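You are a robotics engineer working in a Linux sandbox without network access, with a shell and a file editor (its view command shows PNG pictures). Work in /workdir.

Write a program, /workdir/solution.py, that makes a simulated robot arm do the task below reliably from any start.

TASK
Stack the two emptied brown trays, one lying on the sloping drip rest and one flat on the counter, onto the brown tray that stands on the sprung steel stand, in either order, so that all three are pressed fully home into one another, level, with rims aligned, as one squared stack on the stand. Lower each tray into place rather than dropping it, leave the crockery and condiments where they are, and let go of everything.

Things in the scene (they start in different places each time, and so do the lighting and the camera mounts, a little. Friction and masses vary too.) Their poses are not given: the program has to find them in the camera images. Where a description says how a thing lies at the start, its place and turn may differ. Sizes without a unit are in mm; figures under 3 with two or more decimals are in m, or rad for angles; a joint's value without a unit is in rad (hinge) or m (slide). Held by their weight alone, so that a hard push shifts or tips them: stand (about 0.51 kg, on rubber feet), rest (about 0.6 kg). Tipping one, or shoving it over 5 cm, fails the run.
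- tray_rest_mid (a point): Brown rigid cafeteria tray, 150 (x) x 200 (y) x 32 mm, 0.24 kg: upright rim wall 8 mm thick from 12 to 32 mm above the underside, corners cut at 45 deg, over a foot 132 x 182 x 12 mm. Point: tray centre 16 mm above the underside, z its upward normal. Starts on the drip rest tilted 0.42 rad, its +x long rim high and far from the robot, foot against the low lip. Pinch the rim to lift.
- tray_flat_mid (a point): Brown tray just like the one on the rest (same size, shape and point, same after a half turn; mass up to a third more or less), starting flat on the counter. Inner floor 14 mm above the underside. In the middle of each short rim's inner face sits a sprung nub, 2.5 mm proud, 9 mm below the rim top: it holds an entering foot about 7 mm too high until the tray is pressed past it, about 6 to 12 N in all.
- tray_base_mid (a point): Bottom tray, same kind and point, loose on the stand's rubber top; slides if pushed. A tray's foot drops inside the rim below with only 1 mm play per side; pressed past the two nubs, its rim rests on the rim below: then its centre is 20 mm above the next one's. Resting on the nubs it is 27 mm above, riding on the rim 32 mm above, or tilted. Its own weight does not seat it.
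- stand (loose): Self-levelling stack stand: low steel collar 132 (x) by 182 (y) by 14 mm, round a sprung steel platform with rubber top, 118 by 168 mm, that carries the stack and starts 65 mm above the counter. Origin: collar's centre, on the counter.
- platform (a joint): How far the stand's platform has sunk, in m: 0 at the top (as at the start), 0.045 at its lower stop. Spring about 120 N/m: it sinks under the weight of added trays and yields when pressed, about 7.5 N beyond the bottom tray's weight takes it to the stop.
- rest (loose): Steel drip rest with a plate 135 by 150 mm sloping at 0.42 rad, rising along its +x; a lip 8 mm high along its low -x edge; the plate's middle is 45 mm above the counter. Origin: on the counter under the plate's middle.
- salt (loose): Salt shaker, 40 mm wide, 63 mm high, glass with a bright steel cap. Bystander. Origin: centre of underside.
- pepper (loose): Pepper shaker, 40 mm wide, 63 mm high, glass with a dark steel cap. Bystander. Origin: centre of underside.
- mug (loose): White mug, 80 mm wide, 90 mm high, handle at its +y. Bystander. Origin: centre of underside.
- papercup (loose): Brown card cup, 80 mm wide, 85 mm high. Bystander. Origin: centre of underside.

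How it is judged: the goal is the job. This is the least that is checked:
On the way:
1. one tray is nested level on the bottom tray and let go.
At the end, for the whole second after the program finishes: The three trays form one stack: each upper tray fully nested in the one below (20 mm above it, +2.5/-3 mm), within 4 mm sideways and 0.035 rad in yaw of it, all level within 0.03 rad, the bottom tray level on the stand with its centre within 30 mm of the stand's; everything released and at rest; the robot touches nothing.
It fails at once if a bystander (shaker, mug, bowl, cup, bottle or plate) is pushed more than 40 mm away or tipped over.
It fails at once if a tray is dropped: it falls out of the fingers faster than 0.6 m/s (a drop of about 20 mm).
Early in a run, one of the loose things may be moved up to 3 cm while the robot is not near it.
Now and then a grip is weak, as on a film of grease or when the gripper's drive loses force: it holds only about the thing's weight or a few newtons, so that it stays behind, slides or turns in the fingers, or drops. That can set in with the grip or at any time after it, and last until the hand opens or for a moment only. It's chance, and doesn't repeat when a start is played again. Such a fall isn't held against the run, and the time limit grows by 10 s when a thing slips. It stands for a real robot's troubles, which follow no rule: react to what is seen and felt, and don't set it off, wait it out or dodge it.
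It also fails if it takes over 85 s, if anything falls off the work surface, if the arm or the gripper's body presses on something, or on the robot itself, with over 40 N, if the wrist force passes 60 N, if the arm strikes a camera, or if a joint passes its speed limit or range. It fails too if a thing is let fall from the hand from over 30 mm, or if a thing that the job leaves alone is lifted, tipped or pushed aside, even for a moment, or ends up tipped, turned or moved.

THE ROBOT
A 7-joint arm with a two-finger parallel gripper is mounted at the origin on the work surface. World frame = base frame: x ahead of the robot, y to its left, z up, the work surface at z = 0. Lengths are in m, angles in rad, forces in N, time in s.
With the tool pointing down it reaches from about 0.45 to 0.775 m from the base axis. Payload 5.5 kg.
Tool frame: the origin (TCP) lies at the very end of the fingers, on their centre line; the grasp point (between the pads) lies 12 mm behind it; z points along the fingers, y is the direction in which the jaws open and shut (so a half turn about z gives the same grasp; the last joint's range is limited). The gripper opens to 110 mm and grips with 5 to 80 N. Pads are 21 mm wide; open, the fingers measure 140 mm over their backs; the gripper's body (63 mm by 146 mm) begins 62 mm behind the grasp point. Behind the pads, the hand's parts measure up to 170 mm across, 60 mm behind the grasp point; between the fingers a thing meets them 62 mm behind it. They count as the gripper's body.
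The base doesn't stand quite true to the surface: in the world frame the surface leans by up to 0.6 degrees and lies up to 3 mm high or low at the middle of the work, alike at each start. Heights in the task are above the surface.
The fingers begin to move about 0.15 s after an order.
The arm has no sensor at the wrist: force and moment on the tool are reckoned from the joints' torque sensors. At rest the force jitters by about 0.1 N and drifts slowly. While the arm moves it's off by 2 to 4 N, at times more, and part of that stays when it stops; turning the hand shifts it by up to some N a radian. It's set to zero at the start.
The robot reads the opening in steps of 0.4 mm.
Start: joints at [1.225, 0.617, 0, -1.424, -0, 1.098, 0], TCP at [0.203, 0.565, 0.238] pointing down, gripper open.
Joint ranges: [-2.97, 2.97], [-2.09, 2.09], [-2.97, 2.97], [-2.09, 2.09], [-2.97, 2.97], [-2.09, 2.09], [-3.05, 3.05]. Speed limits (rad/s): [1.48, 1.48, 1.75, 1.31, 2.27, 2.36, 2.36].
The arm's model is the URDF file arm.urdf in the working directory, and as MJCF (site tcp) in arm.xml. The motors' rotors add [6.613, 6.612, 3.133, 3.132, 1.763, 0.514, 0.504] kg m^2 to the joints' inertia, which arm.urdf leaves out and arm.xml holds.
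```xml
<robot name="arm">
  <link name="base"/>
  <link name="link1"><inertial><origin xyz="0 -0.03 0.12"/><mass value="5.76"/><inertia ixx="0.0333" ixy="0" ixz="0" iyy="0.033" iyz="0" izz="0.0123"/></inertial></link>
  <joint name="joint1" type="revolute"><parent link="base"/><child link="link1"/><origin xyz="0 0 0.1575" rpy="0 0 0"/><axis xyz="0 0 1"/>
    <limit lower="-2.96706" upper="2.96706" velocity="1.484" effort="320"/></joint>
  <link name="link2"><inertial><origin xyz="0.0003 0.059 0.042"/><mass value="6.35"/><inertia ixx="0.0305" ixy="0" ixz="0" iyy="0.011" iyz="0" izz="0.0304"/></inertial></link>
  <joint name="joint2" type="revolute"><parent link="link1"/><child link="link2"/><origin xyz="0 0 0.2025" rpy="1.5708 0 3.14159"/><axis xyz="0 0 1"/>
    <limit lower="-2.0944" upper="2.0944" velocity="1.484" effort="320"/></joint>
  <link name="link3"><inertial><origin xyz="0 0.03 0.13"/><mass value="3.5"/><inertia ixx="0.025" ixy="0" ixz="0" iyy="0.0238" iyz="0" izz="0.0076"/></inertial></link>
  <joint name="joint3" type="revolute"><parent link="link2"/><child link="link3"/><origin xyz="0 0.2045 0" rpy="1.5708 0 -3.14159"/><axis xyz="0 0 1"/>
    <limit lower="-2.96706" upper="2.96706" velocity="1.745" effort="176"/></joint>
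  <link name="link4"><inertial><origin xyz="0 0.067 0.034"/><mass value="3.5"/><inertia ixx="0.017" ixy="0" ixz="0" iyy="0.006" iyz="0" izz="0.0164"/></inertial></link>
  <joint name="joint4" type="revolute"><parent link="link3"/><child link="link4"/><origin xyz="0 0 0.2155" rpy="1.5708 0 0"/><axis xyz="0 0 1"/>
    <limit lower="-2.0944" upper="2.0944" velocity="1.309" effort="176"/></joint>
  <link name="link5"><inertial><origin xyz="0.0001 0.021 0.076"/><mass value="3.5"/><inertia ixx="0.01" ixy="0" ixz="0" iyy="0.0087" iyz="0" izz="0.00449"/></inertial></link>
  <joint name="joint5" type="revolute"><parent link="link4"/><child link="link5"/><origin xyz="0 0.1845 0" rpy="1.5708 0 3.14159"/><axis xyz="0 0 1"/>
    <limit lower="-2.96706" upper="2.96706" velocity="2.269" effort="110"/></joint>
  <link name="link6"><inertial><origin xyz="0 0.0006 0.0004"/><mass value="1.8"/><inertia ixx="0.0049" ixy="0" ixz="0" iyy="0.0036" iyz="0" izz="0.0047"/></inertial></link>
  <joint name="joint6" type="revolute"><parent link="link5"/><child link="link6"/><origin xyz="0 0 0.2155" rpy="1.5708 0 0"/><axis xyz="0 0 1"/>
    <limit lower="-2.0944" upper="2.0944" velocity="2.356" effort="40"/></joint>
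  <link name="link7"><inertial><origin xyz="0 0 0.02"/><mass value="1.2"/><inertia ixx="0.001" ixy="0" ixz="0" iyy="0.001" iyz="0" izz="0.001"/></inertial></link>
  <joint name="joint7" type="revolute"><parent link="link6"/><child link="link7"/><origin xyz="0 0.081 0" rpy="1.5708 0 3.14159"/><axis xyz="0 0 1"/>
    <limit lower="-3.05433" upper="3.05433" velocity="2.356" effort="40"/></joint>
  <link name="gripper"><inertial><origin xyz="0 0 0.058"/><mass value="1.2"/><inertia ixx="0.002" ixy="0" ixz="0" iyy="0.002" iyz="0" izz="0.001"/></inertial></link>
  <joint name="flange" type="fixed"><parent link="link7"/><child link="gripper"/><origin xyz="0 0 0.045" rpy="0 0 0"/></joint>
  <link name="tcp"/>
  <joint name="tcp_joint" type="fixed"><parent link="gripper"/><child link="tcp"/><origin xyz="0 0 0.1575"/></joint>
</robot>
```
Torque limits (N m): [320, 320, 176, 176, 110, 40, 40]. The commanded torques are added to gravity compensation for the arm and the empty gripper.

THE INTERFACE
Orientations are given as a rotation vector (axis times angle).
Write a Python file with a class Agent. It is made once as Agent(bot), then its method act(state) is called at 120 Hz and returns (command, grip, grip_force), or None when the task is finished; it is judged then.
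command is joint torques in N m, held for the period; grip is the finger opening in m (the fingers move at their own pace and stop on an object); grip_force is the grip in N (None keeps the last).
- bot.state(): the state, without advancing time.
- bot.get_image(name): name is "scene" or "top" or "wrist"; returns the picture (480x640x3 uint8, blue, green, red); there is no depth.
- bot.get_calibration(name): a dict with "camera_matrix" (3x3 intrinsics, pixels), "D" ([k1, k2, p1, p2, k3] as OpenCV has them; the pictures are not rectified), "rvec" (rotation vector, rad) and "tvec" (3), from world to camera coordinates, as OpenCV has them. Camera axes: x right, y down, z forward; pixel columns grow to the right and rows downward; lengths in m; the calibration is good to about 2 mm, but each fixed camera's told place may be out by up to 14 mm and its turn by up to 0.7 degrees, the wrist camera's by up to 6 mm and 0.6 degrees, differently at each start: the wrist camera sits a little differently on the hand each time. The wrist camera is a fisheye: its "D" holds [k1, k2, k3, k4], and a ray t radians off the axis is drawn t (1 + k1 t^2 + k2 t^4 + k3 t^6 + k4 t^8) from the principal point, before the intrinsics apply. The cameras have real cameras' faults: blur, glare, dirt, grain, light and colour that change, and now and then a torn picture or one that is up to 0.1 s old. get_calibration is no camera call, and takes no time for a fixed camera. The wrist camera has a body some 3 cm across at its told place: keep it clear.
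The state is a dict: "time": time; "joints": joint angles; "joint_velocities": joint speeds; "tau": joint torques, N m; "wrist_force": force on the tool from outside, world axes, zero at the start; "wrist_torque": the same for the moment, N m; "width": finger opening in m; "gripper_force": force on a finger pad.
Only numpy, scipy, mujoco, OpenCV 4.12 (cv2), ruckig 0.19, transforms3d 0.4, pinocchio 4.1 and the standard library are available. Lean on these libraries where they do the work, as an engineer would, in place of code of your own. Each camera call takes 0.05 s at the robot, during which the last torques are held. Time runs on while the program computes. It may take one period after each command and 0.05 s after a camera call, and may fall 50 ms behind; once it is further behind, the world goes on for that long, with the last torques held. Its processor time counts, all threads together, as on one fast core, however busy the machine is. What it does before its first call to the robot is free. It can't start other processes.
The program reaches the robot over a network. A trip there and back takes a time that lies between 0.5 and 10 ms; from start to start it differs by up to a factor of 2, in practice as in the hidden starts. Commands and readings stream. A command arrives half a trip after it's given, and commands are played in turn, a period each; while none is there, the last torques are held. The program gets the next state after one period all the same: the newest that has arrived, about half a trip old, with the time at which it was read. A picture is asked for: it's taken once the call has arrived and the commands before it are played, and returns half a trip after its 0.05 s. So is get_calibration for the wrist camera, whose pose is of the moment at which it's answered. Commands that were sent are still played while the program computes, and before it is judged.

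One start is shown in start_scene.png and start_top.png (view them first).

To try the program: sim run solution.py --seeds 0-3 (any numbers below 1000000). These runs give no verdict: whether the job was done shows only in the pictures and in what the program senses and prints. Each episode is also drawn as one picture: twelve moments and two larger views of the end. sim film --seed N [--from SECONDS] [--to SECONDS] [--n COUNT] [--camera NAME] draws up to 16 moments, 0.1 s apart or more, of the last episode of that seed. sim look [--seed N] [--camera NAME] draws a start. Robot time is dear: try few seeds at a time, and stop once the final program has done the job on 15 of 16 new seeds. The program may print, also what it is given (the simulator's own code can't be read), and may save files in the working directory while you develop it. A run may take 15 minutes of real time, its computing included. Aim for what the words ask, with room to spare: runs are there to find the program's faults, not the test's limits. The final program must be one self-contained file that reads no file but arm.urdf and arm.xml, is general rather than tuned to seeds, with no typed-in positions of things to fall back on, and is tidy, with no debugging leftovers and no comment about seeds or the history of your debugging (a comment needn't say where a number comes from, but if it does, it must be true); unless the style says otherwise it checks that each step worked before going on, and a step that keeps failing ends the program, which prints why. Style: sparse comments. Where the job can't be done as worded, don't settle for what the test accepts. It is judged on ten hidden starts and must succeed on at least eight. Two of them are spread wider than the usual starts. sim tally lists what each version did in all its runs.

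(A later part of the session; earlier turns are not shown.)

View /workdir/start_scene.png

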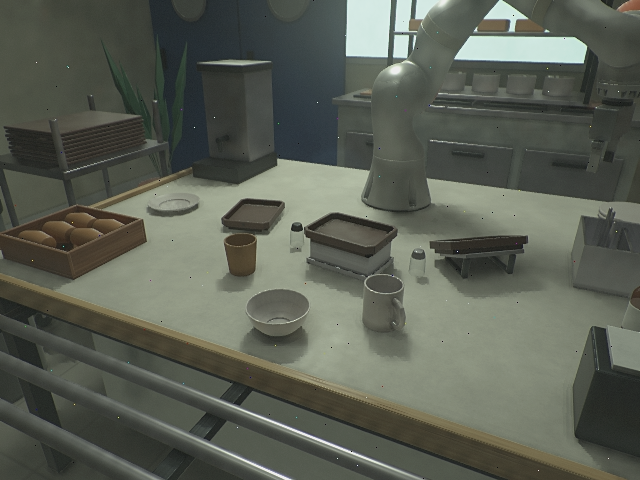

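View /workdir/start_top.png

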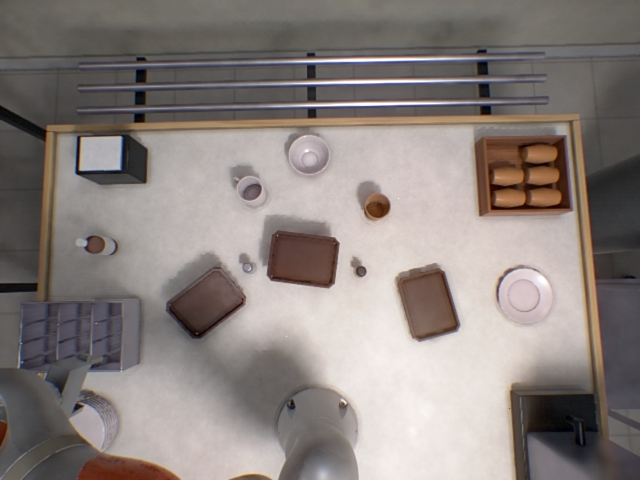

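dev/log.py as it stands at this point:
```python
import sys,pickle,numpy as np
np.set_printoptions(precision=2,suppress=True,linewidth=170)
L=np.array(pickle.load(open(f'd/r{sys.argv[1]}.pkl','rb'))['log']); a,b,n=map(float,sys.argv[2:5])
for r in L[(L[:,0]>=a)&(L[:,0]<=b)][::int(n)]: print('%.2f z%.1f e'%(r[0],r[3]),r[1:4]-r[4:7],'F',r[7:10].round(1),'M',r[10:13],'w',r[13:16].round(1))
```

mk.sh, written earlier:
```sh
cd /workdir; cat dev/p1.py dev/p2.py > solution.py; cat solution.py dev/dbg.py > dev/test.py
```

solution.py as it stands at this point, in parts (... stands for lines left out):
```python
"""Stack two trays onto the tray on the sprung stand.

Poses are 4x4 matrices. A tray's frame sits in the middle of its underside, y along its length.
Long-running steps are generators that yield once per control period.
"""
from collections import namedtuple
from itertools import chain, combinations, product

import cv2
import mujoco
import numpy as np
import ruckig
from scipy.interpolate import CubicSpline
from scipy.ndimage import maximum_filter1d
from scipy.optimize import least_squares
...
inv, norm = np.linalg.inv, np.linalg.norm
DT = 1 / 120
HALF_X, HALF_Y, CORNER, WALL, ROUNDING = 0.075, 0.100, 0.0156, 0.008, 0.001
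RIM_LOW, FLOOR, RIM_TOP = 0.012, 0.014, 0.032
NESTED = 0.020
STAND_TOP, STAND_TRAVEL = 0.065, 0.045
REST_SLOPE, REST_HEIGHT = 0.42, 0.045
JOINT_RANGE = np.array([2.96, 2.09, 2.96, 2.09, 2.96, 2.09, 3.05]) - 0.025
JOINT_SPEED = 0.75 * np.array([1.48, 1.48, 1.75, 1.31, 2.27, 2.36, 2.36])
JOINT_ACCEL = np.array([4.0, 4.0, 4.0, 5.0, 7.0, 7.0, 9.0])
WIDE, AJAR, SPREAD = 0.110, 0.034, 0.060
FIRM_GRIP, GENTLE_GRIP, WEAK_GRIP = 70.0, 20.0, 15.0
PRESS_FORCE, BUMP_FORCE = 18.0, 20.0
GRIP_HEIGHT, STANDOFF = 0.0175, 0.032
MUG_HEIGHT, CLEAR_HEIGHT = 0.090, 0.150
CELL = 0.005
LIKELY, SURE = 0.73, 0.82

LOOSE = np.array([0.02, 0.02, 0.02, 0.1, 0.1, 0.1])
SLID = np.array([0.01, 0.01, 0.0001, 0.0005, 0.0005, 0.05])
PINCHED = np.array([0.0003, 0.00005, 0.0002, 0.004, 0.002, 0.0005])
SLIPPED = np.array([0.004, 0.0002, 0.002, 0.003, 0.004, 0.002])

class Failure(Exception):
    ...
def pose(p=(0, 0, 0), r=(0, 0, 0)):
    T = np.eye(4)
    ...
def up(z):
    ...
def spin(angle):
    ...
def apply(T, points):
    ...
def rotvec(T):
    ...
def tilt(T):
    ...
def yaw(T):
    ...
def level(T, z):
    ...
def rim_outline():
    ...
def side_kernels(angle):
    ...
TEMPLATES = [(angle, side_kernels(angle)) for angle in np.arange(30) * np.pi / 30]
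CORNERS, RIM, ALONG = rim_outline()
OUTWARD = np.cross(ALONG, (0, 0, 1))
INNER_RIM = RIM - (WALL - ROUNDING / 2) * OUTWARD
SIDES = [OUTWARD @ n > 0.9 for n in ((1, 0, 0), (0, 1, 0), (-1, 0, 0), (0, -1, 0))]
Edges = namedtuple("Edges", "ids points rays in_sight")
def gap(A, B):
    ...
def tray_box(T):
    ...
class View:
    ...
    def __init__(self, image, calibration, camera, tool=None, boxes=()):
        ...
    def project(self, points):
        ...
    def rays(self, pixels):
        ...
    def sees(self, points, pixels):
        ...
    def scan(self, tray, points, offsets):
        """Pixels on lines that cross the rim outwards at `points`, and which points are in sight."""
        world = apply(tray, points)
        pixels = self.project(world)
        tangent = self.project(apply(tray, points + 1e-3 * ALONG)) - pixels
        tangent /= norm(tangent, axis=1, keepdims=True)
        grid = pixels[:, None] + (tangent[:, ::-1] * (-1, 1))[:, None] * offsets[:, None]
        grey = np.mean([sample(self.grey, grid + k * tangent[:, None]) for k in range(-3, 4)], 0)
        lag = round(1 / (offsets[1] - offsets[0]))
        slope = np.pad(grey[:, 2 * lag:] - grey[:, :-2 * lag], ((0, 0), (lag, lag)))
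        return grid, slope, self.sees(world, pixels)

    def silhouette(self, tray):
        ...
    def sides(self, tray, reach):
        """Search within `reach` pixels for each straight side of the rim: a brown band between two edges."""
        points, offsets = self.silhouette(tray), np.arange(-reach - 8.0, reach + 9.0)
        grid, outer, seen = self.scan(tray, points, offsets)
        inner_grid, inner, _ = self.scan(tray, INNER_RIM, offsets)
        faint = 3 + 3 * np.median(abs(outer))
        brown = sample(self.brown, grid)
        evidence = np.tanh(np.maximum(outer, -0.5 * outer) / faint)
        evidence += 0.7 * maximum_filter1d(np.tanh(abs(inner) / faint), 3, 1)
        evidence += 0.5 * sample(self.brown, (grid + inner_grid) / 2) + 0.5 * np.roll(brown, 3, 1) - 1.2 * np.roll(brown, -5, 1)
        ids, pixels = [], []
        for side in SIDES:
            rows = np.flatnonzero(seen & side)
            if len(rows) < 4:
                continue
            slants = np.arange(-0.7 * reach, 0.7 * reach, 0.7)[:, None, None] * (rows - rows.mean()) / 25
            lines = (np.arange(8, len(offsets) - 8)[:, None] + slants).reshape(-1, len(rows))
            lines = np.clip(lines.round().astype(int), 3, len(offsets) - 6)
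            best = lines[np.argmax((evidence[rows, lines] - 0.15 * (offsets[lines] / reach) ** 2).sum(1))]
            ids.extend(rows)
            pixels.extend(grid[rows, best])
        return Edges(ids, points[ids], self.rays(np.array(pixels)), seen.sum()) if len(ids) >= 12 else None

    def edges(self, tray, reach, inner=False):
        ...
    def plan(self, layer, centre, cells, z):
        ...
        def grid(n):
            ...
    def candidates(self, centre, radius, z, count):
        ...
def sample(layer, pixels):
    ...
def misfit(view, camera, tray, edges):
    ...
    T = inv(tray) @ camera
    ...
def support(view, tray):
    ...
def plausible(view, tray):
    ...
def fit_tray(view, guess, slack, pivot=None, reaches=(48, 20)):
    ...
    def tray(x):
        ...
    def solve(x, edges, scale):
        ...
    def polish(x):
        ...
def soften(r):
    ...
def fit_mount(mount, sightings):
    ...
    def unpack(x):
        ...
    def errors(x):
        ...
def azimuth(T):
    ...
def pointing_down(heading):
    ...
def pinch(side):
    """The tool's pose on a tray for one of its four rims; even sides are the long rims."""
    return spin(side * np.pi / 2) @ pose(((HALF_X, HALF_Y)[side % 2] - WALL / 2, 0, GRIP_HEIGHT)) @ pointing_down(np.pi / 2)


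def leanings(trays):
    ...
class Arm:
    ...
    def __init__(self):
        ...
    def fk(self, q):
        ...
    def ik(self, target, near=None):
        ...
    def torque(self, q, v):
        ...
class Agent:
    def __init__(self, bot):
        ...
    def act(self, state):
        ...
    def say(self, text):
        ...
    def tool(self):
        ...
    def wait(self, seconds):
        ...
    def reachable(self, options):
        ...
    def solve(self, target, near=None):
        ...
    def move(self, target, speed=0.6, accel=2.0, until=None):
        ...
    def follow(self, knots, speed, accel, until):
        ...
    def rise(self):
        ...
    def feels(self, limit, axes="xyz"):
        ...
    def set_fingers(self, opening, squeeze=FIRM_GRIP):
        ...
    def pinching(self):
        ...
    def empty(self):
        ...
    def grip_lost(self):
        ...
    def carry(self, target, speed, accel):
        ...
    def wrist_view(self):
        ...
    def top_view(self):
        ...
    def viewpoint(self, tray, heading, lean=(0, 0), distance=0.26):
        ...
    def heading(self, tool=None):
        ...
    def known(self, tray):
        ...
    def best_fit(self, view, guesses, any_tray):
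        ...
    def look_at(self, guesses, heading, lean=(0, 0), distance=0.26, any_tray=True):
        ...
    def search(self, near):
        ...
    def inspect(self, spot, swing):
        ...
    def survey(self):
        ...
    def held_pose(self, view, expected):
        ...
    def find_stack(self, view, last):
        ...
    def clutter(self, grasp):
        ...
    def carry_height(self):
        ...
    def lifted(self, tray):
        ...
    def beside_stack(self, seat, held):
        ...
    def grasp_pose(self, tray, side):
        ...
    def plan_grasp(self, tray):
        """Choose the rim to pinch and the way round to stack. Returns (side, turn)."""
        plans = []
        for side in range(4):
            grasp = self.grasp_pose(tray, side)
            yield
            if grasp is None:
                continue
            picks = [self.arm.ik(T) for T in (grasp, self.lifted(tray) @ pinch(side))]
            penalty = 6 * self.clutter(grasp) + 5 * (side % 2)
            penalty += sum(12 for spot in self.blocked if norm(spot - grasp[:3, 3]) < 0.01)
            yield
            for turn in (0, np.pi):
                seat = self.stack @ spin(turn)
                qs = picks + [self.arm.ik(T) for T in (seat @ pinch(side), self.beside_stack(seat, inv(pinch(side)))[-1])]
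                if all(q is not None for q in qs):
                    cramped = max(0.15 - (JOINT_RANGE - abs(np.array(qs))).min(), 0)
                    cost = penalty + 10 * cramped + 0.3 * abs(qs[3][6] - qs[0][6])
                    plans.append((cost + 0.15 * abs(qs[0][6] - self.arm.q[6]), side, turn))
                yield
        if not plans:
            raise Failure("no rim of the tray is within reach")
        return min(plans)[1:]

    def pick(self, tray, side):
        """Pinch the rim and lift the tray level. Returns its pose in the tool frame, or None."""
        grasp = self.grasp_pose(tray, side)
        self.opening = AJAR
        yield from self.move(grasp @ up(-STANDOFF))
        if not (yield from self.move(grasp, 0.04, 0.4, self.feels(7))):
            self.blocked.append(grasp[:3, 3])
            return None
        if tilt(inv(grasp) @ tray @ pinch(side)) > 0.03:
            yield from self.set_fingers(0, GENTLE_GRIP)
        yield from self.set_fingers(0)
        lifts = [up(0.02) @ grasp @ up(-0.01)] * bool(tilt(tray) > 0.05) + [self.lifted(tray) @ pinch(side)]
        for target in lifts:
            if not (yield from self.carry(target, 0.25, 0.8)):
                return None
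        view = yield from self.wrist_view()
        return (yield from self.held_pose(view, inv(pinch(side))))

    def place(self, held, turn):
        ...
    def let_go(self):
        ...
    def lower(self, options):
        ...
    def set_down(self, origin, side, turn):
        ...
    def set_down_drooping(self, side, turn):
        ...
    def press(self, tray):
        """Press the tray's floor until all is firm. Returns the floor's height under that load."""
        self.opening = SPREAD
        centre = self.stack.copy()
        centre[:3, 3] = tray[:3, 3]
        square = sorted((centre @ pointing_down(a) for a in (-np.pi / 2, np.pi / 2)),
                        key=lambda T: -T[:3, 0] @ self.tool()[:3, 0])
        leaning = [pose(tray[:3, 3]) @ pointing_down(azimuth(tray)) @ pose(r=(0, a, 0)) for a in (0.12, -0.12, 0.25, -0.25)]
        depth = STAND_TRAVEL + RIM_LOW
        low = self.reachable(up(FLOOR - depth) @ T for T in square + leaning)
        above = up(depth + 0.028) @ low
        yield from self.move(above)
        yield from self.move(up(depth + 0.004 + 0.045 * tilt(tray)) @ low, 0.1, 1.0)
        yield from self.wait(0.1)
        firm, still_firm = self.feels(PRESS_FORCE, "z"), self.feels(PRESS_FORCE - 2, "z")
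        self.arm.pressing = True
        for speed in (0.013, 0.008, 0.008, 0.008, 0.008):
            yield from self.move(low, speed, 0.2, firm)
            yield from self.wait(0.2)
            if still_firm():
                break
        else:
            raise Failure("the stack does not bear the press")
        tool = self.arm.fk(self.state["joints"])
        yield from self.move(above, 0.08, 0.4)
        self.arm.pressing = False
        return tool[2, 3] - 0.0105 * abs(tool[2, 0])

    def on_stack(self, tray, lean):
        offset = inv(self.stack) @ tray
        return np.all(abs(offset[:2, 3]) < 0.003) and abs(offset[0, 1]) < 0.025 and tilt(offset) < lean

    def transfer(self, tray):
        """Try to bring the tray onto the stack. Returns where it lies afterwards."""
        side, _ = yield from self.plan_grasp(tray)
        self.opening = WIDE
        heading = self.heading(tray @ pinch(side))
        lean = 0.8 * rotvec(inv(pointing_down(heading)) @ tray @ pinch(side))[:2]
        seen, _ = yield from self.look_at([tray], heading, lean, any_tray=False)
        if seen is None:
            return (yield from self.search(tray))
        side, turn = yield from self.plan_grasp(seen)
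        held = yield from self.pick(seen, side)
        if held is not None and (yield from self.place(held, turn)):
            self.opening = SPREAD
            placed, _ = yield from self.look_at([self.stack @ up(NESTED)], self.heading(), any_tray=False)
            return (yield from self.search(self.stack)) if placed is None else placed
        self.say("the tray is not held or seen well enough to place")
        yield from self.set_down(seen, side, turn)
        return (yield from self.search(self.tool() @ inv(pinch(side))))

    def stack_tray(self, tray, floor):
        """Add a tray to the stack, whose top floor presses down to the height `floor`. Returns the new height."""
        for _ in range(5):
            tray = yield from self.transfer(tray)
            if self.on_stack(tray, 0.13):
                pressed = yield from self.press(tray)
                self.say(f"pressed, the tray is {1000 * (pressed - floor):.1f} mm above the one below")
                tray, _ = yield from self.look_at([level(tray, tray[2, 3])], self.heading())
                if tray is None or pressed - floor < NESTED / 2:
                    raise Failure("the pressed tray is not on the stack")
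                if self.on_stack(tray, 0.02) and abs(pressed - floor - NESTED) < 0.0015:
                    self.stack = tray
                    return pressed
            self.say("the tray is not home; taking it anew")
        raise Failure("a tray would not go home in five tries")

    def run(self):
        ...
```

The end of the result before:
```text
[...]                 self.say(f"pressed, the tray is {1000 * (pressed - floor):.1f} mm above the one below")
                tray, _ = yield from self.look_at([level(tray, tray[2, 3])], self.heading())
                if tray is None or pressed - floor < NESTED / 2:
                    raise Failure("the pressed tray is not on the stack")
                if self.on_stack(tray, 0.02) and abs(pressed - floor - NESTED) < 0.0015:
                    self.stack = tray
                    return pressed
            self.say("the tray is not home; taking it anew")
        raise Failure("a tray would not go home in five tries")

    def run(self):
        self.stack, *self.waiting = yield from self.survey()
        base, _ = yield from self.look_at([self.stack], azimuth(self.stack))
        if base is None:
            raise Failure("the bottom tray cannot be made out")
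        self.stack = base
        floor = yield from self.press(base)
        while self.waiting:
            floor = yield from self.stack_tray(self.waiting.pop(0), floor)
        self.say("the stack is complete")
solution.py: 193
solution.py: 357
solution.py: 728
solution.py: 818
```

```bash
cd /workdir; python3 - <<'E'
exec(open('dev/ed.py').read())
p1.rep(" / 2) + 0.5 * np.roll(brown, 3, 1)"," / 2)\n        evidence += 0.5 * np.roll(brown, 3, 1)")
p1.rep("\nLOOSE =","\n# How far a fit may stray from its guess: three shifts, three turns.\nLOOSE =")
p1.rep("LIKELY, SURE = 0.73, 0.82","LIKELY, SURE = 0.73, 0.82  # levels of support()")
p1.rep("Pixels on lines that cross the rim outwards at `points`, and which points are in sight.","Pixels on lines that cross the rim outwards at `points`, the grey slope there, and what is in sight.")
p1.rep('''"""Stack two trays onto the tray on the sprung stand.
''','''"""Stack two trays onto the tray on the sprung stand.

The top camera finds the trays roughly; the wrist camera measures them by fitting their rims.
Each tray is pinched at a rim, lowered into the stack, let go and pressed home. The height at
which the press turns firm, compared with that of the tray below, tells whether it is nested.
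''')
p2.rep("    return spin(side * np.pi / 2) @ pose(((HALF_X, HALF_Y)[side % 2] - WALL / 2, 0, GRIP_HEIGHT))","    wall = (HALF_X, HALF_Y)[side % 2] - WALL / 2\n    return spin(side * np.pi / 2) @ pose((wall, 0, GRIP_HEIGHT))")
p2.rep("                qs = picks + [self.arm.ik(T) for T in (seat @ pinch(side), self.beside_stack(seat, inv(pinch(side)))[-1])]","                places = seat @ pinch(side), self.beside_stack(seat, inv(pinch(side)))[-1]\n                qs = picks + [self.arm.ik(T) for T in places]")
p2.rep("        leaning = [pose(tray[:3, 3]) @ pointing_down(azimuth(tray)) @ pose(","        radial = pose(tray[:3, 3]) @ pointing_down(azimuth(tray))\n        leaning = [radial @ pose(")
p2.rep("        yield from self.move(grasp @ up(-STANDOFF))\n","        yield from self.move(grasp @ up(-STANDOFF))\n        yield from self.wait(0.1)\n")
p2.cut("    def on_stack","    def transfer",'''    def on_stack(self, tray, shift, lean):
        offset = inv(self.stack) @ tray
        return norm(offset[:2, 3]) < shift and HALF_Y * abs(offset[0, 1]) < shift and tilt(offset) < lean

''')
p2.rep("if self.on_stack(tray, 0.13):","if self.on_stack(tray, 0.003, 0.13) or self.on_stack(tray, 0.02, 0.025):")
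p2.rep("self.on_stack(tray, 0.02) and","self.on_stack(tray, 0.02, 0.02) and")
E
sh dev/mk.sh; awk 'length>120{print FNR}' solution.py; sim run solution.py --seeds 200-203
```

```text
seed 200: ran (57.99 s, 0.64 s of it while the program computed)
  peaks (forces smoothed over 0.04 s; joint_speed as a share of its limit): {'wrist_N': 19.81, 'joint_speed': 0.75}
  printed:
     31.1 s: pressed, the tray is 20.0 mm above the one below
     36.6 s: the tray is not held or seen well enough to place
     40.5 s: the tray is not home; taking it anew
     55.8 s: pressed, the tray is 20.0 mm above the one below
     56.7 s: the stack is complete
seed 201: ran (32.15 s, 0.46 s of it while the program computed)
  peaks (forces smoothed over 0.04 s; joint_speed as a share of its limit): {'wrist_N': 19.01, 'joint_speed': 0.75}
  printed:
    Stopped at 30.9 s: the stack does not bear the press
seed 202: ran (54.04 s, 0.43 s of it while the program computed)
  peaks (forces smoothed over 0.04 s; joint_speed as a share of its limit): {'wrist_N': 19.08, 'joint_speed': 0.75}
  printed:
     34.8 s: pressed, the tray is 20.0 mm above the one below
     51.9 s: pressed, the tray is 20.0 mm above the one below
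     52.7 s: the stack is complete
seed 203: ran (48.13 s, 0.45 s of it while the program computed)
  peaks (forces smoothed over 0.04 s; joint_speed as a share of its limit): {'wrist_N': 19.23, 'joint_speed': 0.75}
  printed:
     30.1 s: pressed, the tray is 20.0 mm above the one below
     46.0 s: pressed, the tray is 20.0 mm above the one below
     46.8 s: the stack is complete
seed 200 drawn, picture: /workdir/pics/film_31_200.png
seed 201 drawn, picture: /workdir/pics/film_31_201.png
seed 202 drawn, picture: /workdir/pics/film_31_202.png
seed 203 drawn, picture: /workdir/pics/film_31_203.png
4 run
```

```bash
cd /workdir; sim run dev/test.py --seeds 201 | tee o.txt; n=$(grep -o 'd/r....' o.txt | cut -c4-); python3 dev/log.py $n 28.3 31.2 5
```

```text
seed 201: ran (50.83 s, 0.39 s of it while the program computed)
  peaks (forces smoothed over 0.04 s; joint_speed as a share of its limit): {'wrist_N': 20.61, 'joint_speed': 0.75}
  printed:
      mount [ 1.92 -1.25 -4.35] [ 0.93 -6.29 -6.07] 0.27 [array([418., 230.,  65.]), array([526., -73.,  -3.]), array([ 605., -349.,   40.])]
      press 73.6 [-0.  0.  0.] [0. 0. 0.]
      pick 18.1 side 0 clutter 0.44 [527. -73.   1.] tilt 0.00
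      let_go 26.0 rel 10.7 w 7.5 gf 70.0
      press 93.6 [-0.94  0.1  16.44] [4. 3. 1.]
     31.6 s: pressed, the tray is 20.0 mm above the one below
      pick 34.4 side 0 clutter 0.00 [ 606. -350.   44.] tilt 0.42
      let_go 43.6 rel 18.4 w 7.5 gf 70.0
      press 113.7 [-0.25  0.02 14.05] [-3.  0. -3.]
     48.7 s: pressed, the tray is 20.1 mm above the one below
     49.5 s: the stack is complete
    saved d/r0652.pkl
seed 201 drawn, picture: /workdir/pics/film_32_201.png
1 run
28.30 z130.8 e [ 0.04 -0.01  0.1 ] F [-0.1  1.5 -4. ] M [0.   0.02 0.04] w [59.9  0.  60. ]
28.34 z128.0 e [ 0.09 -0.01  0.13] F [ 0.1  2.1 -1.7] M [-0.1  -0.03  0.08] w [59.9  0.  60. ]
28.38 z127.2 e [0.12 0.01 0.13] F [0.2 0.3 0.5] M [ 0.01 -0.06  0.  ] w [59.9  0.  60. ]
28.43 z127.2 e [0.13 0.02 0.11] F [0.3 0.1 2.4] M [-0.03 -0.1   0.01] w [59.9  0.  60. ]
28.47 z126.8 e [0.11 0.03 0.03] F [-1.2  0.2  3.2] M [-0.05 -0.32 -0.01] w [59.9  0.  60. ]
28.51 z125.4 e [ 0.06  0.06 -0.01] F [0.2 0.4 3.9] M [-0.06 -0.07  0.01] w [59.9  0.  60. ]
28.55 z122.5 e [ 0.02  0.04 -0.09] F [-0.6  1.6  4.5] M [-0.26 -0.28  0.08] w [59.9  0.  60. ]
28.59 z118.6 e [-0.02  0.02 -0.14] F [0.2 1.  1.2] M [-0.17  0.    0.08] w [59.9  0.  60. ]
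28.63 z114.5 e [-0.06 -0.   -0.13] F [0.  2.2 1.8] M [-0.3  -0.11  0.15] w [59.9  0.  60. ]
28.68 z110.4 e [-0.02  0.   -0.06] F [-0.4  0.9  0.2] M [-0.11 -0.14  0.06] w [59.9  0.  60. ]
28.72 z106.8 e [-0.03  0.01 -0.06] F [-0.1  0.7 -0.2] M [-0.11 -0.1   0.05] w [59.9  0.  60. ]
28.76 z104.3 e [-0.04 -0.02 -0.06] F [ 0.4  0.5 -0.2] M [-0.09 -0.09  0.04] w [59.9  0.  60. ]
28.80 z103.4 e [-0.02  0.02  0.02] F [0.7 1.  1.2] M [-0.17 -0.06  0.09] w [59.9  0.  60. ]
28.84 z103.3 e [0.   0.02 0.06] F [0.7 1.2 2.2] M [-0.17 -0.03  0.09] w [59.9  0.  60. ]
28.88 z103.3 e [0.05 0.01 0.06] F [0.6 1.  2.7] M [-0.16 -0.12  0.08] w [59.9  0.  60. ]
28.93 z103.2 e [0.02 0.06 0.01] F [0.2 1.3 2.5] M [-0.2  -0.16  0.08] w [59.9  0.  60. ]
28.97 z103.2 e [ 0.02  0.02 -0.02] F [0.3 1.4 2.8] M [-0.2  -0.16  0.08] w [59.9  0.  60. ]
29.01 z103.1 e [ 0.02 -0.   -0.03] F [0.7 1.1 3.2] M [-0.19 -0.11  0.08] w [59.9  0.  60. ]
29.05 z102.8 e [ 0.01  0.   -0.02] F [0.4 1.3 2.8] M [-0.21 -0.15  0.09] w [59.9  0.  60. ]
29.09 z102.4 e [ 0.02 -0.01 -0.02] F [0.5 0.7 1.9] M [-0.14 -0.07  0.07] w [59.9  0.  60. ]
29.13 z101.8 e [ 0.03 -0.03 -0.05] F [-0.   1.   1.6] M [-0.15 -0.09  0.06] w [59.9  0.  60. ]
29.18 z101.3 e [ 0.    0.   -0.06] F [0.1 0.8 0.8] M [-0.12 -0.05  0.07] w [59.9  0.  60. ]
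29.22 z100.7 e [ 0.03 -0.03 -0.04] F [0.  0.9 0.8] M [-0.11 -0.04  0.06] w [59.9  0.  60. ]
29.26 z100.2 e [-0.01 -0.01 -0.04] F [-0.1  1.5  1.2] M [-0.22 -0.07  0.09] w [59.9  0.  60. ]
29.30 z99.7 e [ 0.02 -0.   -0.03] F [0.1 1.  1.4] M [-0.14 -0.08  0.07] w [59.9  0.2 60. ]
29.34 z99.1 e [ 0.01 -0.   -0.02] F [0.3 1.  1.8] M [-0.15 -0.09  0.08] w [59.9  0.  60. ]
29.38 z98.6 e [-0.01 -0.01 -0.04] F [0.1 0.7 1.5] M [-0.13 -0.05  0.06] w [59.9  0.2 60. ]
29.43 z98.1 e [-0.01  0.   -0.01] F [-0.3  0.9  1.8] M [-0.13 -0.12  0.06] w [59.9  0.1 60. ]
29.47 z97.5 e [ 0.02  0.01 -0.  ] F [-0.2  0.7  2.3] M [-0.12 -0.14  0.05] w [59.9  0.2 60. ]
29.51 z97.0 e [0.02 0.02 0.01] F [0.7 0.8 2.1] M [-0.11  0.01  0.06] w [59.9  0.2 60. ]
29.55 z96.5 e [0.01 0.03 0.01] F [1.1 0.9 2.3] M [-0.18  0.05  0.08] w [59.9  0.3 60. ]
29.59 z95.9 e [ 0.02 -0.    0.01] F [0.5 0.9 1.9] M [-0.11  0.01  0.06] w [59.9  0.3 60. ]
29.63 z95.4 e [ 0.03  0.01 -0.02] F [0.6 0.1 2.1] M [-0.03  0.02  0.02] w [59.9  0.3 60. ]
29.68 z94.8 e [ 0.01  0.   -0.  ] F [0.4 0.4 1.4] M [-0.    0.04  0.01] w [59.9  0.4 60. ]
29.72 z94.3 e [-0.    0.   -0.01] F [-0.8  1.1  2.3] M [-0.11 -0.18  0.05] w [59.9  0.4 60. ]
29.76 z93.8 e [ 0.01 -0.    0.  ] F [-0.2  1.4  3.9] M [-0.14 -0.08  0.08] w [59.9  1.  60. ]
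29.80 z93.7 e [ 0.02 -0.    0.33] F [-0.5  0.9  9.7] M [-0.25  0.19  0.11] w [59.9  4.4 60. ]
29.84 z93.8 e [0.01 0.   0.39] F [0.6 2.1 3.3] M [-0.24 -0.11  0.12] w [59.9  0.4 60. ]
29.88 z93.7 e [0.04 0.02 0.31] F [-0.4  0.6 13.9] M [-0.36  0.57  0.16] w [59.9  6.  60. ]
29.93 z93.7 e [0.04 0.02 0.34] F [0.5 1.1 8.5] M [-0.27  0.22  0.13] w [59.9  3.  60. ]
29.97 z93.7 e [0.03 0.02 0.33] F [ 0.1  1.1 10. ] M [-0.2   0.39  0.12] w [59.9  3.9 60. ]
30.01 z93.7 e [0.03 0.04 0.34] F [0.4 0.7 9.9] M [-0.31  0.29  0.13] w [59.9  3.9 60. ]
30.05 z93.7 e [0.02 0.02 0.36] F [-0.1  0.3 12.8] M [-0.27  0.45  0.12] w [59.9  5.4 60. ]
30.09 z93.6 e [0.03 0.   0.5 ] F [-1.2  0.1 22.8] M [-0.41  0.88  0.16] w [59.9 10.3 60. ]
30.13 z93.7 e [0.02 0.02 0.64] F [0.9 0.7 7.7] M [-0.21  0.14  0.09] w [59.9  2.5 60. ]
30.18 z93.7 e [0.03 0.04 0.59] F [-1.  -0.8 17.7] M [-0.29  0.74  0.09] w [59.9  8.1 60. ]
30.22 z93.7 e [0.03 0.03 0.59] F [-0.3 -0.2 14.2] M [-0.14  0.58  0.06] w [59.9  6.2 60. ]
30.26 z93.7 e [0.02 0.04 0.59] F [-0.3 -0.4 14.9] M [-0.2   0.6   0.08] w [59.9  6.6 60. ]
30.30 z93.7 e [0.03 0.   0.59] F [-0.4 -0.4 14.5] M [-0.19  0.58  0.08] w [59.9  6.4 60. ]
30.34 z93.7 e [0.04 0.03 0.61] F [-0.5 -0.5 15.8] M [-0.21  0.62  0.09] w [59.9  7.1 60. ]
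30.38 z93.6 e [0.05 0.03 0.67] F [-1.8 -0.7 22.5] M [-0.28  0.88  0.1 ] w [59.9 10.4 60. ]
30.43 z93.7 e [0.04 0.01 0.73] F [ 0.1  0.1 11.3] M [-0.15  0.33  0.08] w [59.9  5.  60. ]
30.47 z93.7 e [0.04 0.02 0.72] F [-1.1 -0.7 19. ] M [-0.23  0.82  0.08] w [59.9  8.9 60. ]
30.51 z93.7 e [0.03 0.05 0.73] F [-0.3 -0.4 16.9] M [-0.24  0.68  0.1 ] w [59.9  7.9 60. ]
30.55 z93.6 e [0.01 0.01 0.7 ] F [-0.6 -0.4 17.4] M [-0.27  0.76  0.11] w [59.9  8.1 60. ]
30.59 z93.6 e [0.03 0.02 0.71] F [-0.5 -0.6 17.6] M [-0.28  0.72  0.11] w [59.9  8.1 60. ]
30.63 z93.6 e [0.04 0.02 0.72] F [-0.7 -0.2 19. ] M [-0.22  0.82  0.11] w [59.9  8.8 60. ]
30.68 z93.7 e [0.04 0.03 0.8 ] F [-0.9  0.1 16.3] M [-0.31  0.79  0.13] w [59.9  7.7 60. ]
30.72 z93.6 e [0.03 0.03 0.75] F [-1.3 -0.3 19.3] M [-0.34  0.85  0.13] w [59.9  9.3 60. ]
30.76 z93.7 e [0.03 0.02 0.77] F [-0.8 -0.2 17.3] M [-0.35  0.71  0.14] w [59.9  8.3 60. ]
30.80 z93.7 e [0.05 0.03 0.78] F [-0.8 -0.2 18.2] M [-0.34  0.77  0.13] w [59.9  8.8 60. ]
30.84 z93.7 e [0.06 0.02 0.8 ] F [-1.   0.  17.7] M [-0.32  0.74  0.12] w [59.9  8.3 60. ]
30.88 z93.6 e [0.01 0.02 0.76] F [-1.2 -0.3 18.1] M [-0.31  0.73  0.12] w [59.9  8.5 60. ]
30.93 z93.7 e [-0.    0.01  0.67] F [-0.   0.9  8.1] M [-0.19  0.3   0.09] w [59.9  3.6 60. ]
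30.97 z93.9 e [0.01 0.02 0.38] F [-0.2  1.1  0.9] M [-0.11 -0.11  0.05] w [59.9  0.3 60. ]
31.01 z94.8 e [0.02 0.   0.1 ] F [-0.7  0.6  1. ] M [-0.13 -0.24  0.05] w [59.9  0.  60. ]
31.05 z96.6 e [ 0.04 -0.01 -0.04] F [-0.6  0.6 -1.1] M [-0.1  -0.06  0.03] w [59.9  0.  60. ]
31.09 z99.1 e [ 0.02  0.01 -0.06] F [-0.5  1.4 -0.6] M [-0.18 -0.09  0.08] w [59.9  0.  60. ]
31.13 z102.2 e [ 0.03  0.01 -0.05] F [ 0.3  0.7 -0.6] M [-0.08  0.05  0.06] w [59.9  0.  60. ]
31.18 z105.5 e [ 0.04  0.01 -0.04] F [ 0.9  0.6 -0.8] M [-0.06  0.17  0.07] w [59.9  0.  60. ]
```

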